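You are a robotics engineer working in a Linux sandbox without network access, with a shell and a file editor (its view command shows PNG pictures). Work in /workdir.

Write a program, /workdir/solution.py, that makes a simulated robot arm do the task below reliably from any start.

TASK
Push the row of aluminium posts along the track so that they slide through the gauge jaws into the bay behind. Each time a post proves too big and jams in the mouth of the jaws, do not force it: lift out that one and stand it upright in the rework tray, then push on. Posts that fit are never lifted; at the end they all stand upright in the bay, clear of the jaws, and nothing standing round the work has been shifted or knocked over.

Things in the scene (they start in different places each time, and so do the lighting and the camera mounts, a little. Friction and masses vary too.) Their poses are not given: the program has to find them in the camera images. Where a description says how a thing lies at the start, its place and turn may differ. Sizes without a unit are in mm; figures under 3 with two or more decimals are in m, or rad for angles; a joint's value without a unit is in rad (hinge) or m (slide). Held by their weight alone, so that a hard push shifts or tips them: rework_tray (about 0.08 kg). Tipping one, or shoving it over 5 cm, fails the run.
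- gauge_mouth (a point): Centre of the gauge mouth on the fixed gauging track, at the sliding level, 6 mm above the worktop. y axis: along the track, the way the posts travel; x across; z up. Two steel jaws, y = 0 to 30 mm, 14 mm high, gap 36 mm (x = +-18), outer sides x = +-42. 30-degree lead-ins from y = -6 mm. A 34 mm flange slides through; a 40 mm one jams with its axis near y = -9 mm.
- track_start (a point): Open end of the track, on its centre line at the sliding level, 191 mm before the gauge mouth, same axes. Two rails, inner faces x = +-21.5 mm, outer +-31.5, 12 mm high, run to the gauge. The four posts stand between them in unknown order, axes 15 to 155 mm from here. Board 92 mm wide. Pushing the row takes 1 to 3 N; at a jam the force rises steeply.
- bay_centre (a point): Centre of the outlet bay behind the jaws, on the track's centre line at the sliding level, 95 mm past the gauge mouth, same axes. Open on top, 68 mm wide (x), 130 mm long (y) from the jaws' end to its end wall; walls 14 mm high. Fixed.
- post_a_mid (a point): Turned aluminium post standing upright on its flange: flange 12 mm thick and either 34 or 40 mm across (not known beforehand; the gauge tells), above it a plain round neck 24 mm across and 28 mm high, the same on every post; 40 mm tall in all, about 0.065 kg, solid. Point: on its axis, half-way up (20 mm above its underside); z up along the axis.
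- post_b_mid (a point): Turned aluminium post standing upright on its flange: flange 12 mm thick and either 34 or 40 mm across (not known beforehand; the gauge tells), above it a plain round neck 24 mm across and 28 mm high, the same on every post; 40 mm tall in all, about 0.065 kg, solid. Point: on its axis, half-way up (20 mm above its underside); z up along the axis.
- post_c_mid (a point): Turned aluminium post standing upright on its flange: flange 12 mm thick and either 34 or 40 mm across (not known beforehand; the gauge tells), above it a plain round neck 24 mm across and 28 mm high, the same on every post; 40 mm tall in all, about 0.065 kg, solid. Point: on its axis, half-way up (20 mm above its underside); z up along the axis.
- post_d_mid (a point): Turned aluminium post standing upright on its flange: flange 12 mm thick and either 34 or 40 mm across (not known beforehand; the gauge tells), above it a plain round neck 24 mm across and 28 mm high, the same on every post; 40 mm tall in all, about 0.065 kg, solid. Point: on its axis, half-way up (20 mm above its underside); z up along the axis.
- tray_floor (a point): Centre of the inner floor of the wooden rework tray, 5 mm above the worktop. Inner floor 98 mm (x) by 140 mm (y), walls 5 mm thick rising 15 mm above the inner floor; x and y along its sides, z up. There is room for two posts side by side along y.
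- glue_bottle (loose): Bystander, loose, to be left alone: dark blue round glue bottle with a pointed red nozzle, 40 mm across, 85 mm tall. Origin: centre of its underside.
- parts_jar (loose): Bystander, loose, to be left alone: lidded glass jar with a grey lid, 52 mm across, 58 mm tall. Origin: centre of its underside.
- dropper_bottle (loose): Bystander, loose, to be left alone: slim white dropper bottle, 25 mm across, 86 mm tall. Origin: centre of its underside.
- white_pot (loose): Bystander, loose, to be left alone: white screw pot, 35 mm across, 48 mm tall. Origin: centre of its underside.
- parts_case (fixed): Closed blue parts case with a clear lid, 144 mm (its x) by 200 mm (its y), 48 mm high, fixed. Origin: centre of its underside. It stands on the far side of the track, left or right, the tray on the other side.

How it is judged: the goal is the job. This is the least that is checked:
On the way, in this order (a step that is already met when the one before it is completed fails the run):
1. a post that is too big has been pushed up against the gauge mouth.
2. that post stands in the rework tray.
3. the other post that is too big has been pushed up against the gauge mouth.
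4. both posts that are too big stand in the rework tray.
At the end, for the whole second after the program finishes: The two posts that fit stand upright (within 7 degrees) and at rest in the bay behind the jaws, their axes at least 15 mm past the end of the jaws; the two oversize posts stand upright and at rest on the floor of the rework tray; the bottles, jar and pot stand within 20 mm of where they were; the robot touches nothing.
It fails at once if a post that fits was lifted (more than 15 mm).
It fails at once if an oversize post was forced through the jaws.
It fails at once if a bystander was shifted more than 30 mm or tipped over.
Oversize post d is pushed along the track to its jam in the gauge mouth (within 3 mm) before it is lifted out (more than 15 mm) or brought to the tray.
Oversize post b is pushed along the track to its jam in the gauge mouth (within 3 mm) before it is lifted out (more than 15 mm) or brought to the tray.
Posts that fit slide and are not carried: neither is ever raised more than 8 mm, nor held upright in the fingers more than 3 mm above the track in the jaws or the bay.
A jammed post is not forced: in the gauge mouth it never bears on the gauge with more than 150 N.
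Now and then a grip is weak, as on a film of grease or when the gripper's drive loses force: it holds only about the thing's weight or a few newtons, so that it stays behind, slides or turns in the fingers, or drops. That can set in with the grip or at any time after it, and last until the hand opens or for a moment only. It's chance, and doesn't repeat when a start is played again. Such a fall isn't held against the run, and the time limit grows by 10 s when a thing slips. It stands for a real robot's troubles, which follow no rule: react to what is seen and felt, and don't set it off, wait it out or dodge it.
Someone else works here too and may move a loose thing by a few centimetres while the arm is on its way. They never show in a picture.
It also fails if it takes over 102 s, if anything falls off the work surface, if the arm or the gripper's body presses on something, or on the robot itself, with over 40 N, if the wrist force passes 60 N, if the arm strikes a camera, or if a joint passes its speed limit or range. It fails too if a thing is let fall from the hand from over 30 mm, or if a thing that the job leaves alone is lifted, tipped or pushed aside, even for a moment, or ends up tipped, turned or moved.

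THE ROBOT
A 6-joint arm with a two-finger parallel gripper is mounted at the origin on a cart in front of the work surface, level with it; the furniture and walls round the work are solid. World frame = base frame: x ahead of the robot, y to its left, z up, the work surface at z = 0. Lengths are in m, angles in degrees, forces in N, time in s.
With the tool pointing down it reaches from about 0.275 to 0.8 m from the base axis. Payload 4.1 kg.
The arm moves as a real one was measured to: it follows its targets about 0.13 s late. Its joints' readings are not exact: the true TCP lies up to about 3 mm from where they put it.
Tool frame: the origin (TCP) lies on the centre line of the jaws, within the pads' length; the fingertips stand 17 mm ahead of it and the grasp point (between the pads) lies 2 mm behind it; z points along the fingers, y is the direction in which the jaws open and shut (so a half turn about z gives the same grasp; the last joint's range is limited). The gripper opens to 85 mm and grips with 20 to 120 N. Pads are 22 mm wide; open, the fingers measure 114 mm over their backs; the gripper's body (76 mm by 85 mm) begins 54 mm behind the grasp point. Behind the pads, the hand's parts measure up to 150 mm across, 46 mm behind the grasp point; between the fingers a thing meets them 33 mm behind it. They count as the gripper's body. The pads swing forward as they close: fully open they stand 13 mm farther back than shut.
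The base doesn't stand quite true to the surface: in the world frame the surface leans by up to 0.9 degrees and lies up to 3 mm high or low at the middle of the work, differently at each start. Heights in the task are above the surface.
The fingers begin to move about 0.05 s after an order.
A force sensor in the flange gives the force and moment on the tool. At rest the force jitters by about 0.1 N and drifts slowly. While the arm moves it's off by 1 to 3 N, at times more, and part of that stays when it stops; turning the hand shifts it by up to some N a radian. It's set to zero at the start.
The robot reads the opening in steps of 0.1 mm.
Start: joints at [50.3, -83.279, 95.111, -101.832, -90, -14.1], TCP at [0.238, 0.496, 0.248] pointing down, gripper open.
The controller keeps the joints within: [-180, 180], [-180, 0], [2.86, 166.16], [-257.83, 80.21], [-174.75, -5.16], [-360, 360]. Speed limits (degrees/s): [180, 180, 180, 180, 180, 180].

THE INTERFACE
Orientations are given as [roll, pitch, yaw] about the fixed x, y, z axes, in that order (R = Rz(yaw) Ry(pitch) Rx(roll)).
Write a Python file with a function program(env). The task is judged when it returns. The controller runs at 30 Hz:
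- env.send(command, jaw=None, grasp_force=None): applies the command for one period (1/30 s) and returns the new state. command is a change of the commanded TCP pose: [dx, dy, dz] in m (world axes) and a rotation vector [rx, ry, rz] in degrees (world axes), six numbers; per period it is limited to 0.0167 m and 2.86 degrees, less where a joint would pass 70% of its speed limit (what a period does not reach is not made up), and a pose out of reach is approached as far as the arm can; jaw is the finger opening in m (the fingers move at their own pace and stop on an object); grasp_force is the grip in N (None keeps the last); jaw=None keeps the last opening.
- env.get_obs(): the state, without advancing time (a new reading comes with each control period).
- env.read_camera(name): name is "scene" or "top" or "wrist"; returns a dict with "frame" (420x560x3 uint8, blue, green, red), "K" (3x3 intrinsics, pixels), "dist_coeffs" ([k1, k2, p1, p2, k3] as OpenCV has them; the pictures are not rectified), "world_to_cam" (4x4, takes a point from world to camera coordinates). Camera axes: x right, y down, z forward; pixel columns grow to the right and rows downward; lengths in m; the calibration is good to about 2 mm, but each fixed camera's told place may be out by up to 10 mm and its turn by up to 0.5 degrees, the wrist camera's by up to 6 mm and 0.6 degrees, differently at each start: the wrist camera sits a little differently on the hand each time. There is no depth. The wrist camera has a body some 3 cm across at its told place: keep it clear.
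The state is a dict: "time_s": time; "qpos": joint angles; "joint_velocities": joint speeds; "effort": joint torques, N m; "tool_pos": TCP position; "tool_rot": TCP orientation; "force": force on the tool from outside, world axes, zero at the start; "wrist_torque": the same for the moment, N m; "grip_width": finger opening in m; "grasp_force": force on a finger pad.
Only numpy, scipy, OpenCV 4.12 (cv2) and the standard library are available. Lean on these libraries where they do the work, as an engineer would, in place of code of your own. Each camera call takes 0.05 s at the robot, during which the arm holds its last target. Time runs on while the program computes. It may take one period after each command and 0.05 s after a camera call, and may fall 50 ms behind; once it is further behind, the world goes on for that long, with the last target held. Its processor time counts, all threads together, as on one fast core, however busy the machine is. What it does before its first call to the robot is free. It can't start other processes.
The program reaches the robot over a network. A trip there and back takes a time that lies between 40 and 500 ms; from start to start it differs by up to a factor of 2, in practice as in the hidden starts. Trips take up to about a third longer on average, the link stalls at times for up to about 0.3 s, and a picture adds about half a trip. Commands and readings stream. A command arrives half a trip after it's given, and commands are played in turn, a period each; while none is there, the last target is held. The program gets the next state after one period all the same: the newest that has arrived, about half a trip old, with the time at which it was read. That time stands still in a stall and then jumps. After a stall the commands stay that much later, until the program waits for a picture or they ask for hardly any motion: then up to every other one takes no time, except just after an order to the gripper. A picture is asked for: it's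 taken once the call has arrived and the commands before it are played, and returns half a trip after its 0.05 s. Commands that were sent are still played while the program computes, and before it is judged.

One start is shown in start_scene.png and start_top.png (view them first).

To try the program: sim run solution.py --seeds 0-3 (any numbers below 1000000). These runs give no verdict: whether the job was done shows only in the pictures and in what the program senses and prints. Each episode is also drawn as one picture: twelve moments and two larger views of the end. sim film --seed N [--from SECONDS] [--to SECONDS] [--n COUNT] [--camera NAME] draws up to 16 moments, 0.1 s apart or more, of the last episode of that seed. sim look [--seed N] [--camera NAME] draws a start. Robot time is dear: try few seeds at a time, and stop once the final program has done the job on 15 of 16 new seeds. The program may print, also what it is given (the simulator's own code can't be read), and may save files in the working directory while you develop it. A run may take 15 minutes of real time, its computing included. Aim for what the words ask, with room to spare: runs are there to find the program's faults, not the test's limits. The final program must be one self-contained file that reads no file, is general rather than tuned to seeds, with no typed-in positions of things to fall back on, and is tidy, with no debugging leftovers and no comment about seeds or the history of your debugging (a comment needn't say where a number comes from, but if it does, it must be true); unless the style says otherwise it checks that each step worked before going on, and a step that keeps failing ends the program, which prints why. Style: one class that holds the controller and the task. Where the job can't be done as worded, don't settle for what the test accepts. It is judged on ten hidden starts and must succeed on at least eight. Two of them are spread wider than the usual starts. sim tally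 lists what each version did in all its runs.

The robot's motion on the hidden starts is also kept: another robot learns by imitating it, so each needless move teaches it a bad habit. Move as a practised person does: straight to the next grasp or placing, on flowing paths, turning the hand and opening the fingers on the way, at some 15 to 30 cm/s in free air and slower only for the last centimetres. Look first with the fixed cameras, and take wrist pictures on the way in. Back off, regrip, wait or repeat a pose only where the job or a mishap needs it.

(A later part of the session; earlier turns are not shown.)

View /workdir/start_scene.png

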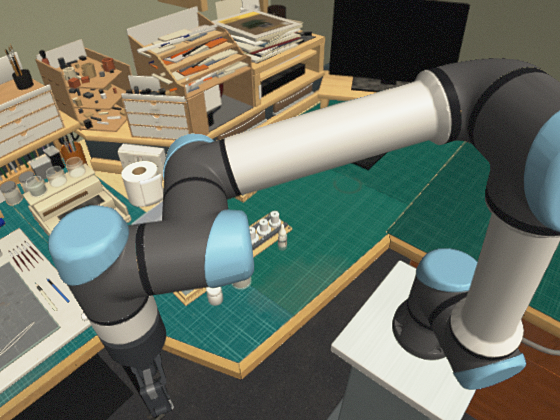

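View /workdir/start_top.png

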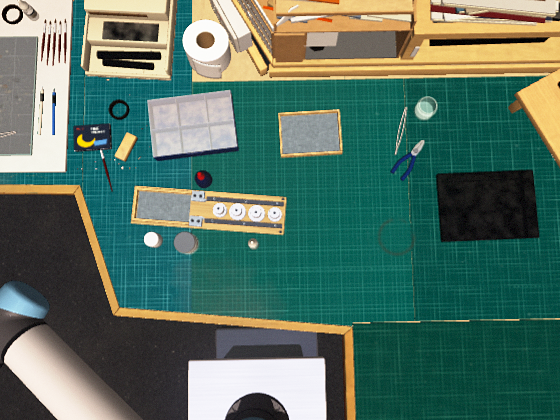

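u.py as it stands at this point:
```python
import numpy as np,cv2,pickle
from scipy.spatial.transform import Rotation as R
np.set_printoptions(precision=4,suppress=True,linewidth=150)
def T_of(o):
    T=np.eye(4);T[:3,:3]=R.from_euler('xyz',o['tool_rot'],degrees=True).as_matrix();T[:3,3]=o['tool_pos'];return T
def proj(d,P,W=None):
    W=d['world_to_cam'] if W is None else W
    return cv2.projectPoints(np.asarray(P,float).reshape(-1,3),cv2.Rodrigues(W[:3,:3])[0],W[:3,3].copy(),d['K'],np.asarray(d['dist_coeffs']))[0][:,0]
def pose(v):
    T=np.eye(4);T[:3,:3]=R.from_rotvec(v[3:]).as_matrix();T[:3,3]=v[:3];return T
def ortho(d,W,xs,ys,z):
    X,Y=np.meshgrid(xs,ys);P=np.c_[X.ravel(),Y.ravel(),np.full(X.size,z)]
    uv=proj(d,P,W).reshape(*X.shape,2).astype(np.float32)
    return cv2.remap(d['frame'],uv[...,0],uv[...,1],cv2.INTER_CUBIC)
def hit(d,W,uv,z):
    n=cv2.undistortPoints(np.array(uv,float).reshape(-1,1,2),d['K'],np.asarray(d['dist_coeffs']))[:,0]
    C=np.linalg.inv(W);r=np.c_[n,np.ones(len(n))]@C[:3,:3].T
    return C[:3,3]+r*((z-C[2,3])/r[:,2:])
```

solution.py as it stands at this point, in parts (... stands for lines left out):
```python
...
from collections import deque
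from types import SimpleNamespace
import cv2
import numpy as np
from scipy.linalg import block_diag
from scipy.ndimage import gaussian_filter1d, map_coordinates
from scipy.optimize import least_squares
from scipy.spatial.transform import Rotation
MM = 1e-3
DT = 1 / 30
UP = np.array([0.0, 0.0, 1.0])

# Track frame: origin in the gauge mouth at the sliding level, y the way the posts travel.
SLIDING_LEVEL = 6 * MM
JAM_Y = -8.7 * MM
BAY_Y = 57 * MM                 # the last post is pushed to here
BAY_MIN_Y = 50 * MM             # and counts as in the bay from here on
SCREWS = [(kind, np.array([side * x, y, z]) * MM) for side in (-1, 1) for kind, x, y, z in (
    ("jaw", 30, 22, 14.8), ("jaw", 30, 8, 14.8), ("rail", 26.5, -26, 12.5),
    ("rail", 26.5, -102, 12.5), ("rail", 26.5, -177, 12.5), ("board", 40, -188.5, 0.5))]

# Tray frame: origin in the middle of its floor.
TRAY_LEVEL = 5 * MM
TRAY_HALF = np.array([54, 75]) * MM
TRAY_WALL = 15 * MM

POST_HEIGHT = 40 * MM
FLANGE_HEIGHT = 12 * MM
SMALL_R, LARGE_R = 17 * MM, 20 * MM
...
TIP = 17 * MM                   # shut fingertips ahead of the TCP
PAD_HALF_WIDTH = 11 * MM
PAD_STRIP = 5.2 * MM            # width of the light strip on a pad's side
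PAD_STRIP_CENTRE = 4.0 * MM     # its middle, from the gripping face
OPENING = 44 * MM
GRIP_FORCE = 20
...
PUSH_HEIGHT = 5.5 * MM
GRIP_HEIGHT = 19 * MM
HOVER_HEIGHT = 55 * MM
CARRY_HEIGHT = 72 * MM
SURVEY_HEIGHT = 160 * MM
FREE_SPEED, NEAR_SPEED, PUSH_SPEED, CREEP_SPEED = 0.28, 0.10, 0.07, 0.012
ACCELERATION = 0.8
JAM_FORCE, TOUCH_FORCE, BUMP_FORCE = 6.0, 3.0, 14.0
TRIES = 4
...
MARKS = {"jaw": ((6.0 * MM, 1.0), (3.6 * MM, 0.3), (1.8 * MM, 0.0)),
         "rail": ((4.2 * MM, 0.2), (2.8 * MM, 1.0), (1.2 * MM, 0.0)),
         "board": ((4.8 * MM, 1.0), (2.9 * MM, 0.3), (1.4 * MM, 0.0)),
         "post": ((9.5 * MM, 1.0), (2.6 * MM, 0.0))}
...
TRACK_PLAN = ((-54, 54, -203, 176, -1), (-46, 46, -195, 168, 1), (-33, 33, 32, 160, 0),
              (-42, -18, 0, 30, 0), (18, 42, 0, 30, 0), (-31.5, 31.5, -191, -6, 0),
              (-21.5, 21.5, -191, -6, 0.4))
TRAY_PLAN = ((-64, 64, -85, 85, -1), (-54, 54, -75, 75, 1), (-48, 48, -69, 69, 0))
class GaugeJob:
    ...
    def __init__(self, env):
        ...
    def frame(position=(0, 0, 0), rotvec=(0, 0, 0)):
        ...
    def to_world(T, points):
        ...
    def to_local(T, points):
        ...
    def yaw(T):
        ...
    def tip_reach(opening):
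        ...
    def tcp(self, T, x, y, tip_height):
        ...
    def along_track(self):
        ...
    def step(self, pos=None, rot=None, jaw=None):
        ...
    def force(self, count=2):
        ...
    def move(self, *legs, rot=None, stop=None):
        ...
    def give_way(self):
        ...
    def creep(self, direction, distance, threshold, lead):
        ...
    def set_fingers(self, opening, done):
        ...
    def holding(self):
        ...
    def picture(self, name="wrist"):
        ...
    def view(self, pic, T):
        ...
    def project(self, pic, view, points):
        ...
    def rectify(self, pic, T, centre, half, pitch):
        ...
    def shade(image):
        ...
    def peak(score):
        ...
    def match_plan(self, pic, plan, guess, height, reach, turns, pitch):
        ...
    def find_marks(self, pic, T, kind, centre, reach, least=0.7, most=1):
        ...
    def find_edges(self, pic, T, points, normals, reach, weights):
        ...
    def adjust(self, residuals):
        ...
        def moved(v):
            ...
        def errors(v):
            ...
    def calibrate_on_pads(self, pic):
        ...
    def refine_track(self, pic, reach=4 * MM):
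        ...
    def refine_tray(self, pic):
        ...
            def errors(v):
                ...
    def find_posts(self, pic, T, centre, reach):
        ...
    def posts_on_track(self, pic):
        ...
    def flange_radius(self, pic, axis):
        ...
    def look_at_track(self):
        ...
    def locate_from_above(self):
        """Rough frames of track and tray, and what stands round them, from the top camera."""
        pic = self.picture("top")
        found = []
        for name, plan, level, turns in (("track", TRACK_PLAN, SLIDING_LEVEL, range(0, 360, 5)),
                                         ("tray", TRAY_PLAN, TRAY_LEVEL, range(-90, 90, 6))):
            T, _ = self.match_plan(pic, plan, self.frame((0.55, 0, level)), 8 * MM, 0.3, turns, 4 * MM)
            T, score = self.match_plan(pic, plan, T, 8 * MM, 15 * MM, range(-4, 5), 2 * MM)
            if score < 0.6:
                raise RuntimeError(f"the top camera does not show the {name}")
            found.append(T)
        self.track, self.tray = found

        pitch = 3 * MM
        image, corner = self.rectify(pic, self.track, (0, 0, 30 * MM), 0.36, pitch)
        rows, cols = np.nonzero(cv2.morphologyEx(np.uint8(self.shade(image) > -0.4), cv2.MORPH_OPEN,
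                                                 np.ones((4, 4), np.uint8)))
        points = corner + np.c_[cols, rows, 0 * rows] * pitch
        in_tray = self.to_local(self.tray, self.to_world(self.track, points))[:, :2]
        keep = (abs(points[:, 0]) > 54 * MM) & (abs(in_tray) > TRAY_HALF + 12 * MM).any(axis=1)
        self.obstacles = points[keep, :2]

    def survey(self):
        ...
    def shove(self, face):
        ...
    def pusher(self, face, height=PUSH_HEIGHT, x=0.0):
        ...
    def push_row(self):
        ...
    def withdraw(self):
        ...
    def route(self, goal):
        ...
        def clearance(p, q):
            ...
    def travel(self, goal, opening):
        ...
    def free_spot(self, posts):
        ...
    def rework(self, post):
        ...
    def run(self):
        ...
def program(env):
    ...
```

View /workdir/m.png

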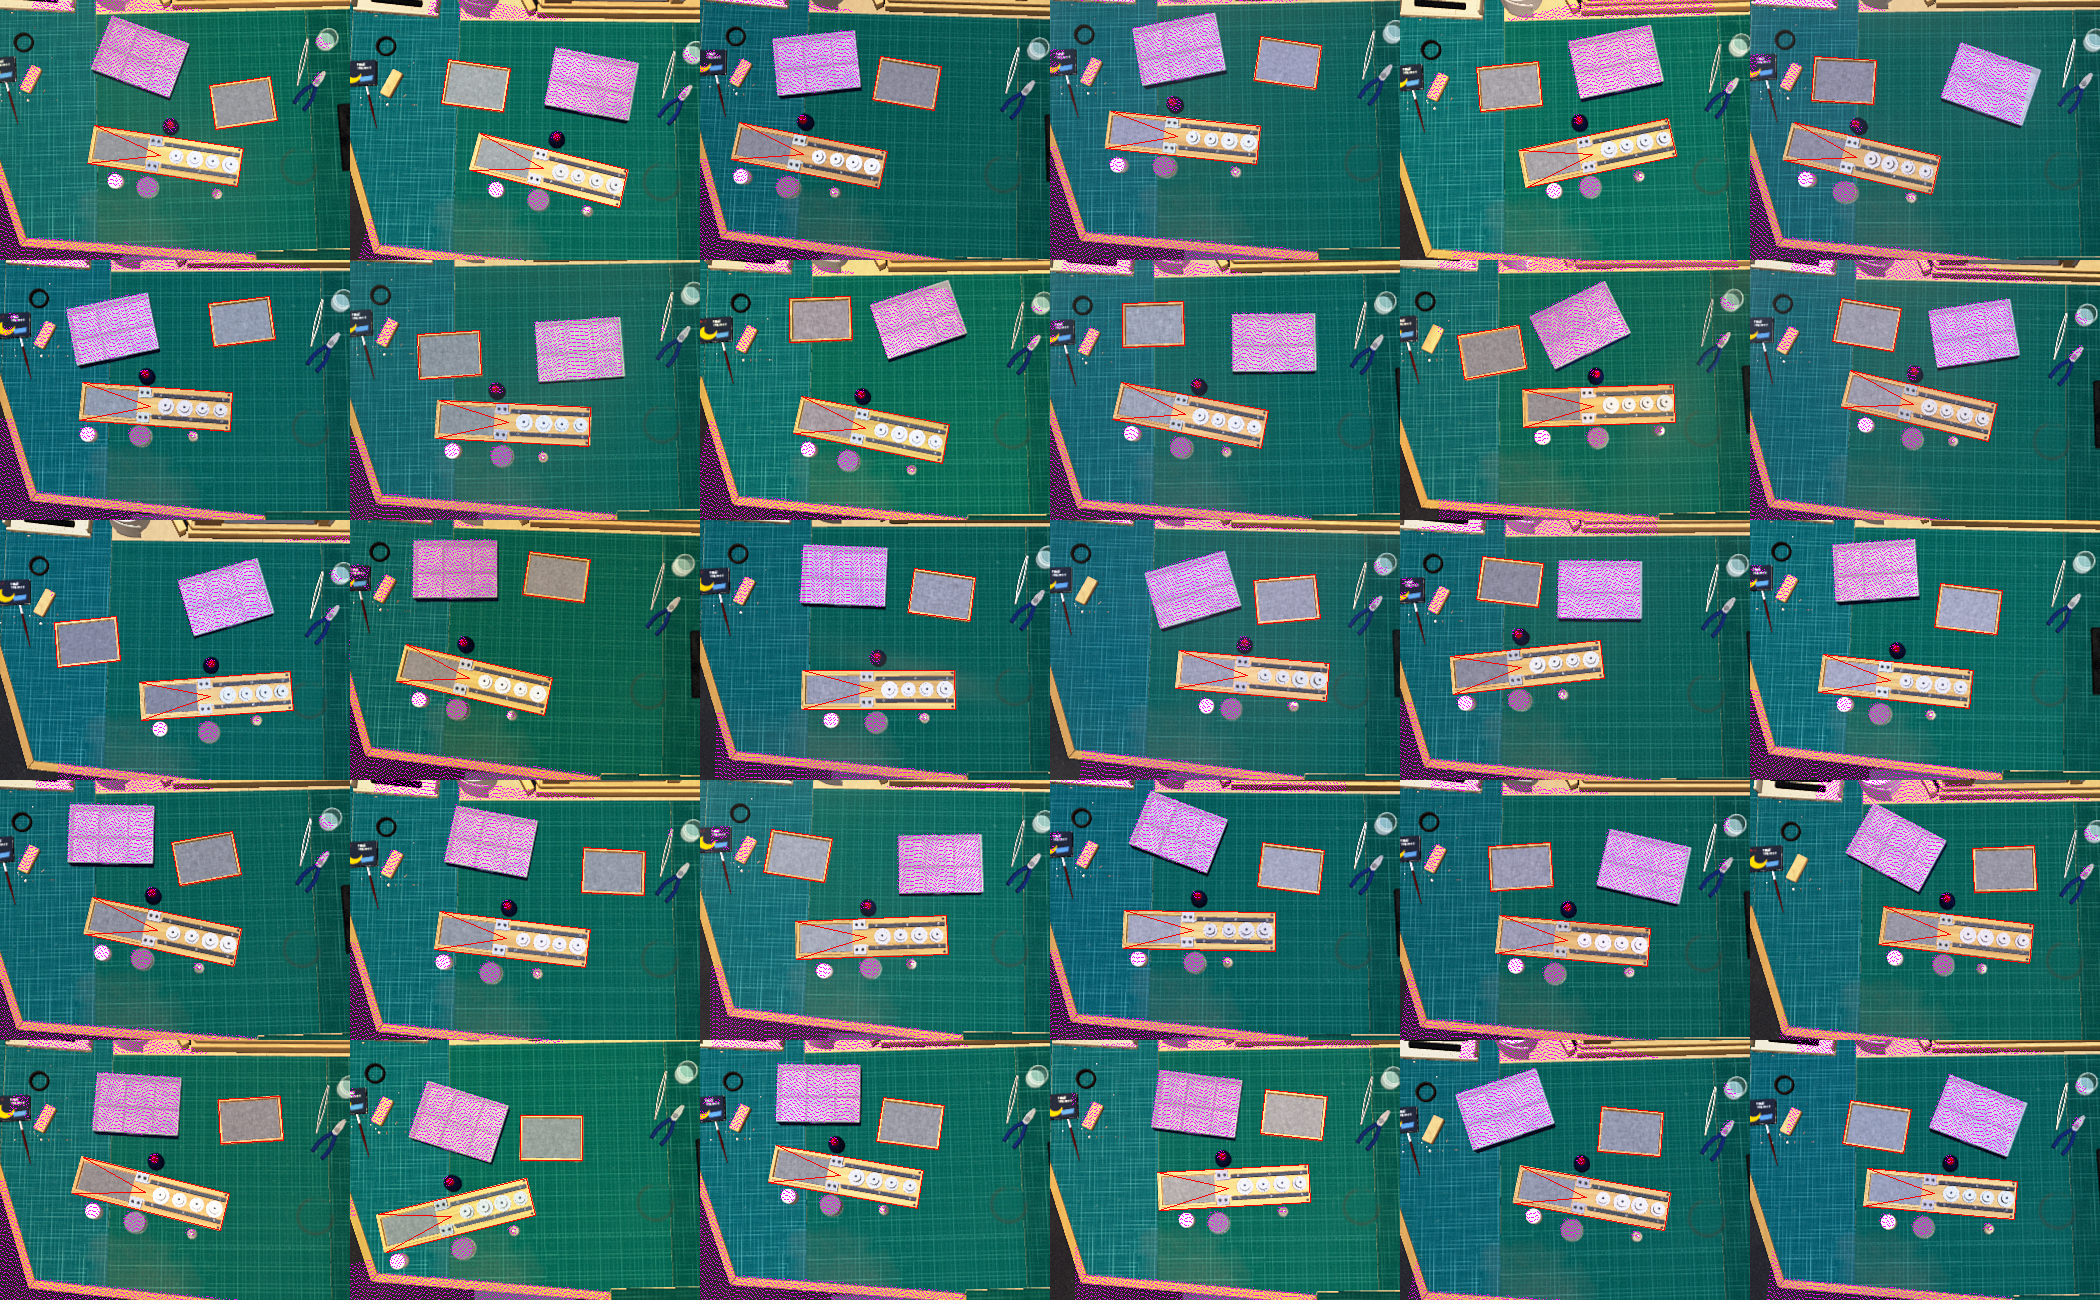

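```bash
cd /workdir; python3 - <<'E'
s=open('solution.py').read()
s=s.replace('26.5, -26, 12.5','26.5, -25, 12.5').replace('-102, 12.5','-100, 12.5').replace('-177, 12.5','-175, 12.5').replace('-188.5','-187')
s=s.replace('''        rows, cols = np.nonzero(cv2.morphologyEx(np.uint8(self.shade(image) > -0.4), cv2.MORPH_OPEN,
                                                 np.ones((4, 4), np.uint8)))
''','''        not_mat = (self.shade(image) > -0.4) | (image[..., 1] < 0.45 * np.median(image[..., 1]))
        rows, cols = np.nonzero(cv2.morphologyEx(np.uint8(not_mat), cv2.MORPH_OPEN, np.ones((4, 4))))
''')
open('solution.py','w').write(s)
E
cat > harness.txt <<'E'

import pickle as _pk, time as _tm, traceback as _tb, os as _os
class _Rec:
    def __init__(s,env): s.e=env; s.log=[]; s.job=None
    def get_obs(s):
        o=s.e.get_obs(); s.log.append(('obs',o)); return o
    def send(s,c,jaw=None,grasp_force=None):
        o=s.e.send(c,jaw=jaw,grasp_force=grasp_force); s.log.append(('send',o,np.array(c),jaw)); return o
    def read_camera(s,n):
        d=s.e.read_camera(n); j=s.job; s.log.append(('cam',d,n,j.mount,j.track,j.tray,j.pos)); return d
def program(env):
    r=_Rec(env); j=Dev(r); r.job=j
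    try: j.run()
    except RuntimeError as e: print('Stopped:',e)
    except Exception: print(_tb.format_exc())
    finally:
        k='%.5f'%abs(r.log[1][1]['world_to_cam'][0,3])
        print('mount',((j.mount-j.told_mount)[:3,3]*1e3).round(1),'log',k)
        _pk.dump(r.log,open(f'd/run_{k}.pkl','wb'))
E
cat > dev_plain.txt <<'E'
class Dev(GaugeJob): pass
E
cat > dev_touch.txt <<'E'
class Dev(GaugeJob):
    def push_row(self):
        p=super().push_row()
        if p is None:
            here=self.pos.copy()
            self.move((here-self.track[:3,1]*0.004,0.05,0))
            for _ in range(20): self.step()
            t=self.creep(-UP,0.012,4,0.001)
            print('floor touch',t,(self.to_local(self.track,self.obs['tool_pos'])[2]-TIP)*1e3)
            self.move((here-self.track[:3,1]*0.002,0.05,0))
        return p
E
cat > go.sh <<'E'
#!/bin/bash
cd /workdir; cat solution.py dev_$1.txt harness.txt > dev.py; sim run dev.py --seeds $2
E
chmod +x go.sh; ./go.sh touch 0-1
```

```text
seed 0: ran (12.17 s, 0.13 s of it while the program computed)
  peaks (forces smoothed over 0.04 s; joint_speed as a share of its limit): {'wrist_N': 8.3, 'joint_speed': 0.25}
  printed:
    [(np.float64(-167.8), 0.02), (np.float64(-125.6), 0.017), (np.float64(-83.3), 0.017), (np.float64(-39.0), 0.02)]
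    jam True at 1.69
    post at 0.05 -8.13
    Stopped: lost
    mount [ 2.5 -2.7  4.8] log 0.06188
seed 1: ran (33.57 s, 0.12 s of it while the program computed)
  peaks (forces smoothed over 0.04 s; joint_speed as a share of its limit): {'wrist_N': 26.83, 'joint_speed': 0.36}
  printed:
    [(np.float64(-168.8), 0.017), (np.float64(-125.7), 0.02), (np.float64(-83.2), 0.02), (np.float64(-39.8), 0.017)]
    jam True at 1.24
    post at 0.01 -8.16
    tray True
    dots [[ 0.59601826 -0.00584075 -4.        ]]
    touch True -2.60815969754977
    in tray [[ -3.75188345 -32.82489726]] [  0. -31.]
    jam True at 0.90
    post at 0.00 -8.30
    tray True
    dots [[ 0.56169012  0.13002093 -4.        ]]
    touch True 1.8573036490940087
    in tray [[ -3.8124805  -32.95895464]
     [  0.5936329   30.22200065]] [ 0. 31.]
    floor touch True 2.8597869008256915
    [namespace(x=np.float64(0.000777224957942961), y=np.float64(0.056037849193811384), radius=0.017), namespace(x=np.float64(0.0004264180541038512), y=np.float64(0.08987985682189459), radius=0.017)]
    mount [1.6 3.7 3.8] log 0.06508
seed 0 drawn, picture: /workdir/pics/film_4_0.png
seed 1 drawn, picture: /workdir/pics/film_4_1.png
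2 run
```

View /workdir/pics/film_4_1.png

```bash
cd /workdir; cat > pl.py <<'E'
from u import *
import sys
def load(k): return pickle.load(open(f'd/run_{k}.pkl','rb'))
if __name__=='__main__':
    L=load(sys.argv[1]);a,b=float(sys.argv[2]),float(sys.argv[3]);st=int(sys.argv[4]) if len(sys.argv)>4 else 1
    p=L[0][1]['tool_pos'].copy();t=0
    np.set_printoptions(precision=1,suppress=True,floatmode='fixed')
    for i,e in enumerate(L):
        if e[0]=='send':
            p=p+e[2][:3];o=e[1];t=o['time_s']
            if a<=t<=b and (i%st==0 or e[3] is not None): print('%.2f'%t,p*1e3,(o['tool_pos']-p)*1e3,o['force'],'w %.1f g %.1f'%(o['grip_width']*1e3,o['grasp_force']),e[3] if e[3] is not None else '')
        elif e[0]=='cam' and a<=t<=b: print('cam',e[2])
E
cat > sheet.py <<'E'
from pl import *
L=load(sys.argv[1]);w=[e[1]['frame'] for e in L if e[0]=='cam'][2:]
if len(sys.argv)>2: w=w[int(sys.argv[2]):]
while len(w)%4: w.append(w[0]*0)
cv2.imwrite('m.png',np.vstack([np.hstack(w[i:i+4]) for i in range(0,len(w),4)]))
E
python3 pl.py 0.06188 7 13; python3 sheet.py 0.06188; cp m.png m2.png; python3 sheet.py 0.06508
```

View /workdir/m.png

View /workdir/m2.png

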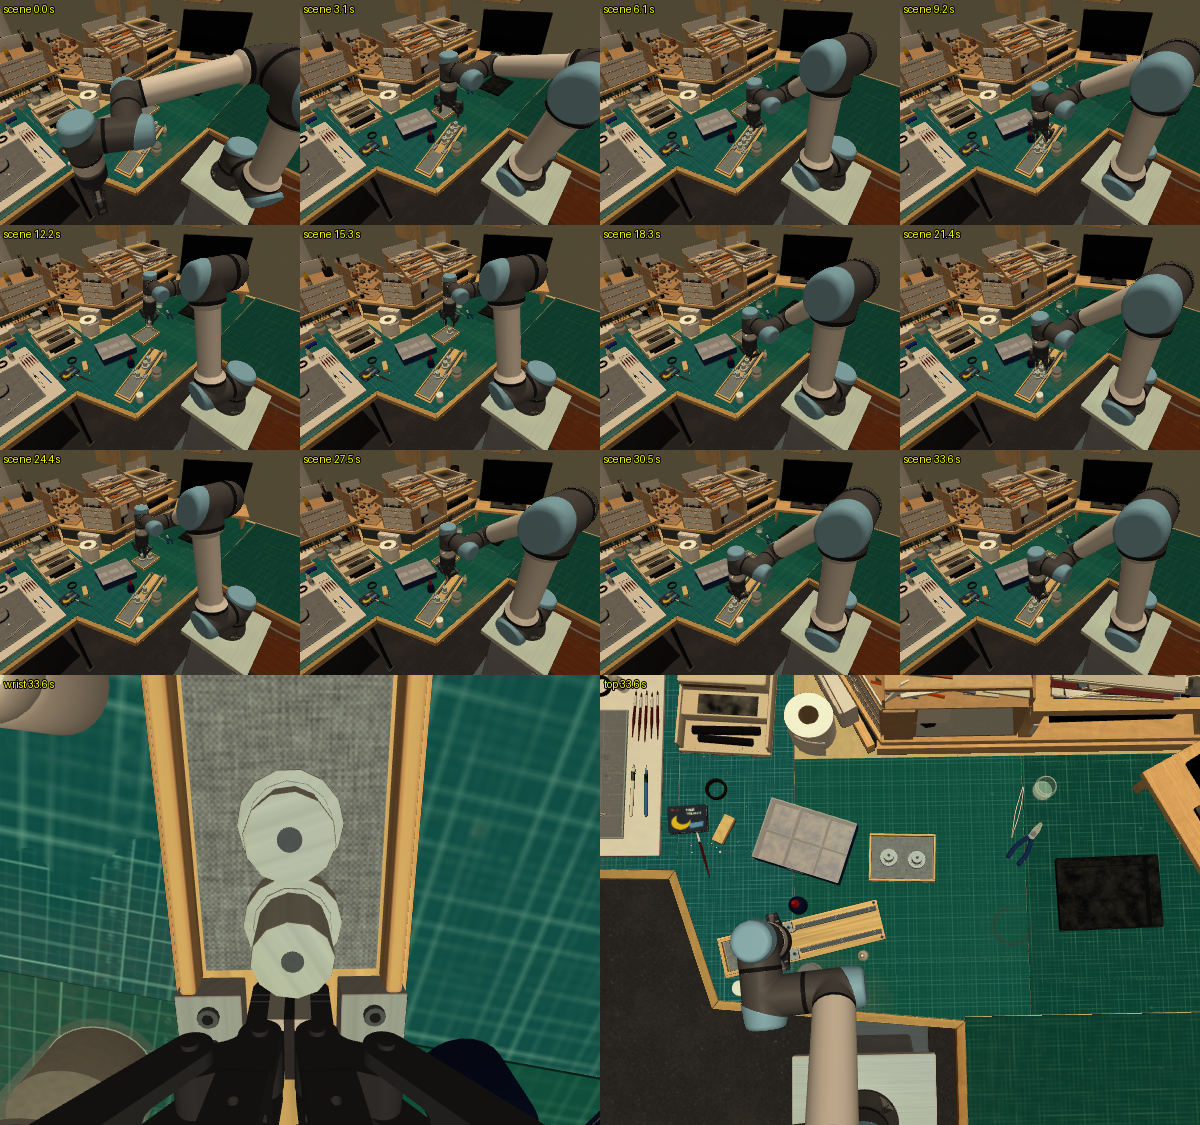

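```text
7.00 [449.4 -74.5  29.0] [-0.2 -1.1  0.1] [-2.5 -0.9  0.2] w 0.0 g 0.8 
7.03 [449.5 -74.4  29.0] [-0.2 -1.1  0.1] [-2.2 -2.7 -0.1] w 0.0 g 1.1 
7.07 [449.5 -74.2  29.0] [-0.2 -1.1  0.1] [-2.8 -2.6  0.1] w 0.0 g 1.4 
7.10 [449.5 -74.1  29.0] [-0.2 -1.1  0.1] [-2.9 -2.7  0.1] w 0.0 g 1.7 
7.13 [449.5 -74.0  29.0] [-0.2 -1.1  0.1] [-3.3 -3.5  0.0] w 0.0 g 2.0 
7.17 [449.6 -73.9  29.0] [-0.2 -1.1  0.1] [-3.0 -3.9  0.4] w 0.0 g 2.3 
7.20 [449.6 -73.8  29.0] [-0.2 -1.1  0.1] [-3.0 -4.3 -0.3] w 0.0 g 2.6 
7.23 [449.6 -73.7  29.0] [-0.2 -1.1  0.1] [-2.9 -4.8 -0.2] w 0.0 g 2.8 
7.27 [449.6 -73.7  29.0] [-0.2 -1.1  0.1] [-3.5 -5.4 -0.4] w 0.0 g 3.1 
7.30 [449.6 -73.6  29.0] [-0.2 -1.1  0.1] [-3.0 -6.2 -0.4] w 0.0 g 3.3 
7.33 [449.7 -73.5  29.0] [-0.2 -1.1  0.1] [-3.4 -6.7 -0.6] w 0.0 g 3.5 
7.37 [449.7 -73.5  29.0] [-0.2 -1.1  0.1] [-3.4 -6.9 -0.4] w 0.0 g 3.7 
7.40 [449.7 -73.6  29.0] [-0.1 -1.0  0.1] [-3.3 -7.7 -0.1] w 0.0 g 3.9 
7.43 [449.6 -74.0  29.1] [ 0.0 -0.5  0.0] [-3.3 -8.0 -0.3] w 0.0 g 4.0 
7.47 [449.3 -74.9  29.3] [ 0.2  0.4 -0.1] [-3.3 -8.4 -0.4] w 0.0 g 4.1 
7.50 [449.0 -76.1  29.6] [ 0.6  1.7 -0.4] [-2.8 -8.6 -0.2] w 0.0 g 4.3 
7.53 [448.7 -77.5  30.5] [ 0.9  3.1 -1.3] [-2.9 -7.9 -0.5] w 0.0 g 4.2 
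7.57 [448.5 -78.3  32.3] [ 1.1  3.8 -3.2] [-2.5 -6.8 -0.5] w 0.0 g 3.6 
7.60 [448.5 -78.3  34.8] [ 1.0  3.6 -5.6] [-1.9 -4.6 -0.9] w 0.0 g 2.5 
7.63 [448.5 -78.4  38.1] [ 0.8  3.2 -8.7] [-1.6 -1.2 -1.1] w 0.0 g 0.9 
7.67 [448.6 -78.4  42.2] [  0.6   2.7 -12.5] [-1.4  1.1 -1.8] w 0.0 g 0.0 
7.70 [448.6 -78.4  47.2] [  0.3   2.0 -16.8] [-1.4  0.6 -1.7] w 0.0 g 0.0 
7.73 [448.6 -78.4  52.8] [  0.0   1.3 -21.1] [-1.7  1.3 -1.4] w 0.0 g 0.0 
7.77 [448.6 -78.4  58.6] [ -0.1   0.9 -25.0] [-1.5  0.8 -1.5] w 0.0 g 0.0 
7.80 [448.7 -78.5  64.1] [ -0.2   0.6 -27.9] [-1.2  0.8 -1.4] w 0.0 g 0.0 
7.83 [448.7 -78.4  68.9] [ -0.3   0.4 -29.3] [-1.4  1.1 -1.0] w 0.0 g 0.0 
7.87 [448.9 -77.9  72.9] [ -0.4  -0.3 -29.2] [-1.2  0.6 -0.7] w 0.0 g 0.0 
7.90 [449.2 -76.5  76.1] [ -0.7  -1.8 -27.6] [-1.4  1.7 -0.4] w 0.0 g 0.0 
7.93 [449.7 -74.5  78.5] [ -1.1  -3.9 -24.9] [-1.6  2.5 -0.0] w 0.0 g 0.0 
7.97 [450.4 -71.7  80.1] [ -1.6  -6.7 -21.5] [-1.6  0.1 -0.0] w 0.0 g 0.0 
8.00 [451.3 -68.1  81.0] [ -2.4 -10.1 -17.5] [-2.7 -0.2  0.1] w 0.0 g 0.0 
8.03 [452.3 -63.8  81.2] [ -3.2 -14.1 -13.3] [-1.5 -0.9 -0.5] w 0.0 g 0.0 0.044
8.07 [453.6 -58.6  81.1] [ -4.2 -18.3  -9.4] [-2.5  0.4  0.1] w 0.0 g 0.0 
8.10 [455.0 -52.5  81.0] [ -5.2 -22.9  -6.3] [-1.3 -0.1  0.7] w 0.0 g 0.0 
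8.13 [456.7 -45.5  80.8] [ -6.4 -27.6  -3.7] [-2.2 -1.3 -0.1] w 0.0 g 0.0 
8.17 [458.6 -37.8  80.7] [ -7.5 -32.5  -2.0] [-3.1 -1.1  0.6] w 3.6 g 0.0 
8.20 [460.6 -29.4  80.5] [ -8.7 -37.2  -0.8] [-2.9 -0.5  0.8] w 8.3 g 0.0 
8.23 [462.8 -20.5  80.4] [ -9.8 -41.6  -0.0] [-2.1 -1.4  1.2] w 13.3 g 0.0 
8.27 [464.9 -11.5  80.2] [-10.7 -45.3   0.4] [-1.6 -0.8 -0.3] w 18.4 g 0.0 
8.30 [467.1  -2.4  80.0] [-11.4 -48.3   0.7] [-0.9 -1.4 -0.2] w 23.2 g 0.0 
8.33 [469.3   6.6  79.9] [-11.9 -50.4   0.8] [-1.4 -3.4  1.0] w 28.3 g 0.0 
8.37 [471.4  15.2  79.7] [-12.1 -51.5   0.9] [-2.5 -2.7 -0.6] w 33.3 g 0.0 
8.40 [473.3  23.3  79.6] [-12.1 -51.5   0.9] [-1.9 -1.0  1.3] w 38.2 g 0.0 
8.43 [475.1  30.6  79.4] [-11.8 -50.4   0.9] [-3.0 -1.8 -0.0] w 42.9 g 0.0 
8.47 [476.7  37.1  79.3] [-11.2 -48.1   0.9] [-2.8 -0.8 -0.5] w 44.0 g 0.0 
8.50 [478.0  42.7  79.2] [-10.5 -45.0   0.9] [-1.4  0.7 -0.4] w 44.0 g 0.0 
8.53 [479.2  47.4  79.1] [ -9.5 -41.2   0.8] [-1.2  2.2 -1.3] w 44.0 g 0.0 
8.57 [480.1  51.3  79.0] [ -8.5 -36.9   0.7] [-0.2 -0.4 -1.7] w 44.0 g 0.0 
8.60 [480.8  54.3  79.0] [ -7.4 -32.2   0.6] [-0.7 -0.9 -1.1] w 44.0 g 0.0 
8.63 [481.3  56.4  78.9] [ -6.3 -27.3   0.6] [-1.1 -1.2 -1.7] w 44.0 g 0.0 
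8.67 [481.6  57.7  78.9] [ -5.1 -22.3   0.5] [-1.6 -0.2 -1.9] w 44.0 g 0.0 
8.70 [481.8  58.4  78.9] [ -4.0 -17.4   0.4] [-1.6 -0.1  0.5] w 44.0 g 0.0 
8.73 [481.9  58.6  78.9] [ -3.0 -13.0   0.3] [0.3 1.3 0.3] w 44.0 g 0.0 
8.77 [481.9  58.7  78.9] [-2.1 -9.2  0.2] [ 0.0  0.6 -0.8] w 44.0 g 0.0 
8.80 [481.9  58.7  78.9] [-1.4 -6.2  0.2] [-0.7  1.1 -0.7] w 44.0 g 0.0 
8.83 [481.9  58.7  78.9] [-0.9 -4.0  0.1] [-1.8  0.9 -0.8] w 44.0 g 0.0 
8.87 [481.9  58.7  78.9] [-0.6 -2.4  0.1] [-1.9  0.6 -0.9] w 44.0 g 0.0 
cam wrist
9.07 [481.9  58.7  78.7] [-0.0 -0.1  0.2] [-2.2 -0.9 -0.1] w 44.0 g 0.0 
9.11 [481.9  58.7  78.3] [-0.0 -0.0  0.6] [-2.5 -1.0 -0.2] w 44.0 g 0.0 
9.14 [481.9  58.7  77.3] [-0.0 -0.1  1.6] [-2.2 -0.4  0.0] w 44.0 g 0.0 
9.18 [481.9  58.8  75.5] [-0.0 -0.1  3.4] [-2.3 -0.8  0.1] w 44.0 g 0.0 
9.21 [481.9  58.8  73.1] [-0.0 -0.1  5.8] [-2.6 -1.1 -0.2] w 44.0 g 0.0 
9.24 [481.9  58.9  70.1] [-0.0 -0.2  8.6] [-2.4 -0.6  0.1] w 44.0 g 0.0 
9.28 [482.0  58.9  66.8] [-0.0 -0.2 11.5] [-2.0 -0.1  1.3] w 44.0 g 0.0 
9.31 [482.0  59.0  63.5] [ 0.0 -0.3 14.0] [-1.8 -1.0  0.4] w 44.0 g 0.0 
9.34 [482.0  59.1  60.2] [ 0.0 -0.3 16.0] [-0.5  0.5  0.5] w 44.0 g 0.0 
9.38 [482.0  59.1  56.8] [-0.0 -0.3 17.5] [-1.4  0.2  0.7] w 44.0 g 0.0 
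9.41 [482.0  59.2  53.5] [ 0.0 -0.4 18.5] [-2.5 -0.0  1.7] w 44.0 g 0.0 
9.44 [482.1  59.2  50.3] [ 0.0 -0.4 19.0] [-2.1  1.0  1.8] w 44.0 g 0.0 
9.47 [482.1  59.3  47.6] [ 0.0 -0.4 18.8] [-0.7 -0.6  0.7] w 44.0 g 0.0 
9.51 [482.1  59.3  45.4] [ 0.0 -0.4 17.8] [-1.8  0.3 -0.3] w 44.0 g 0.0 
9.54 [482.1  59.4  44.0] [ 0.0 -0.3 15.9] [-1.4  0.0 -1.0] w 44.0 g 0.0 
9.57 [482.1  59.4  43.3] [-0.0 -0.3 13.4] [-1.4  0.3  0.0] w 44.0 g 0.0 
9.61 [482.1  59.4  43.0] [-0.0 -0.2 10.6] [-0.1 -0.6  1.2] w 44.0 g 0.0 
9.64 [482.1  59.4  43.0] [-0.1 -0.1  7.8] [-0.0 -1.4  0.3] w 44.0 g 0.0 
9.68 [482.1  59.4  43.0] [-0.1 -0.1  5.4] [-1.2 -1.1  0.6] w 44.0 g 0.0 0.0
9.71 [482.1  59.4  43.0] [-0.1 -0.1  3.5] [-1.8  0.0 -1.2] w 44.0 g 0.0 
9.74 [482.1  59.4  43.0] [-0.1 -0.0  2.2] [-1.8  0.3 -0.4] w 44.0 g 0.0 
9.78 [482.1  59.4  43.0] [-0.1 -0.0  1.3] [-1.7 -0.1 -0.1] w 44.0 g 0.0 
9.81 [482.1  59.4  43.0] [-0.1 -0.0  0.7] [-1.4 -0.3  0.1] w 40.4 g 0.0 
9.84 [482.1  59.4  43.0] [-0.1 -0.0  0.4] [-1.1  0.0  0.7] w 35.7 g 0.0 
9.88 [482.1  59.4  43.0] [-0.1  0.0  0.2] [-1.4  0.3  0.4] w 30.8 g 0.0 
9.91 [482.1  59.4  43.0] [-0.0  0.0  0.1] [-1.6 -0.1  0.6] w 25.8 g 0.0 
9.94 [482.1  59.4  43.0] [ 0.1 -0.0  0.2] [-2.7 -0.2  3.5] w 23.2 g 21.5 
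9.97 [482.1  59.4  43.0] [ 0.1 -0.0  0.2] [-2.8 -0.5  4.3] w 23.2 g 21.5 
10.01 [482.1  59.4  43.0] [ 0.1 -0.0  0.2] [-2.7 -0.5  4.4] w 23.2 g 21.6 
10.04 [482.1  59.4  43.1] [ 0.1 -0.0  0.0] [-3.1 -0.5  4.5] w 23.2 g 21.6 
10.07 [482.1  59.4  43.6] [ 0.1 -0.0 -0.4] [-3.2 -0.6  4.6] w 23.2 g 21.6 
10.11 [482.1  59.4  44.6] [ 0.1 -0.0 -1.4] [-2.6 -0.2  2.8] w 23.2 g 21.4 
10.14 [482.1  59.4  46.3] [ 0.1 -0.0 -3.2] [-2.4 -0.2  3.0] w 23.2 g 21.5 
10.18 [482.1  59.4  49.0] [ 0.1 -0.0 -5.8] [-1.2 -0.4 -0.0] w 23.4 g 16.4 
10.21 [482.2  59.4  52.5] [-0.0  0.0 -9.3] [-1.3 -0.3 -0.6] w 23.7 g 5.6 
10.24 [482.2  59.3  57.0] [ -0.1   0.0 -13.4] [-1.1  0.1  0.2] w 23.8 g 2.0 
10.28 [482.2  59.3  62.3] [ -0.1   0.0 -17.9] [-0.9 -1.2 -0.8] w 23.8 g 1.9 
10.31 [482.2  59.3  68.2] [ -0.2   0.0 -22.4] [-0.5 -0.9 -1.2] w 23.8 g 1.9 
10.34 [482.3  59.3  74.2] [ -0.2   0.0 -26.4] [-1.0 -0.4 -2.1] w 23.8 g 1.6 
10.38 [482.3  59.3  79.9] [ -0.2   0.0 -29.4] [-0.6  0.1 -2.1] w 23.8 g 1.4 
10.41 [482.3  59.3  85.0] [ -0.2   0.1 -30.8] [-1.9  0.8 -1.2] w 23.8 g 1.2 
10.44 [482.5  58.9  89.2] [ -0.4   0.4 -30.6] [-1.9  2.0 -1.3] w 23.8 g 0.8 
10.47 [483.0  57.9  92.5] [ -0.8   1.4 -29.0] [-0.5  0.6 -0.6] w 23.8 g 0.7 
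10.51 [483.8  56.2  95.1] [ -1.5   3.1 -26.2] [-1.4 -0.5  0.0] w 22.5 g 0.0 
10.54 [484.9  53.9  96.9] [ -2.5   5.3 -22.6] [-0.1 -0.3  0.4] w 17.2 g 0.0 
10.57 [484.9  53.9  96.9] [ -2.4   5.2 -17.5] [-1.9  0.1  0.7] w 11.8 g 0.0 
10.61 [484.9  53.9  96.9] [ -2.1   4.9 -12.9] [-1.1 -0.5 -0.0] w 6.5 g 0.0 
10.64 [484.9  53.9  96.9] [-1.7  4.1 -9.0] [-1.0 -1.4  0.1] w 1.3 g 0.0 
cam wrist
```

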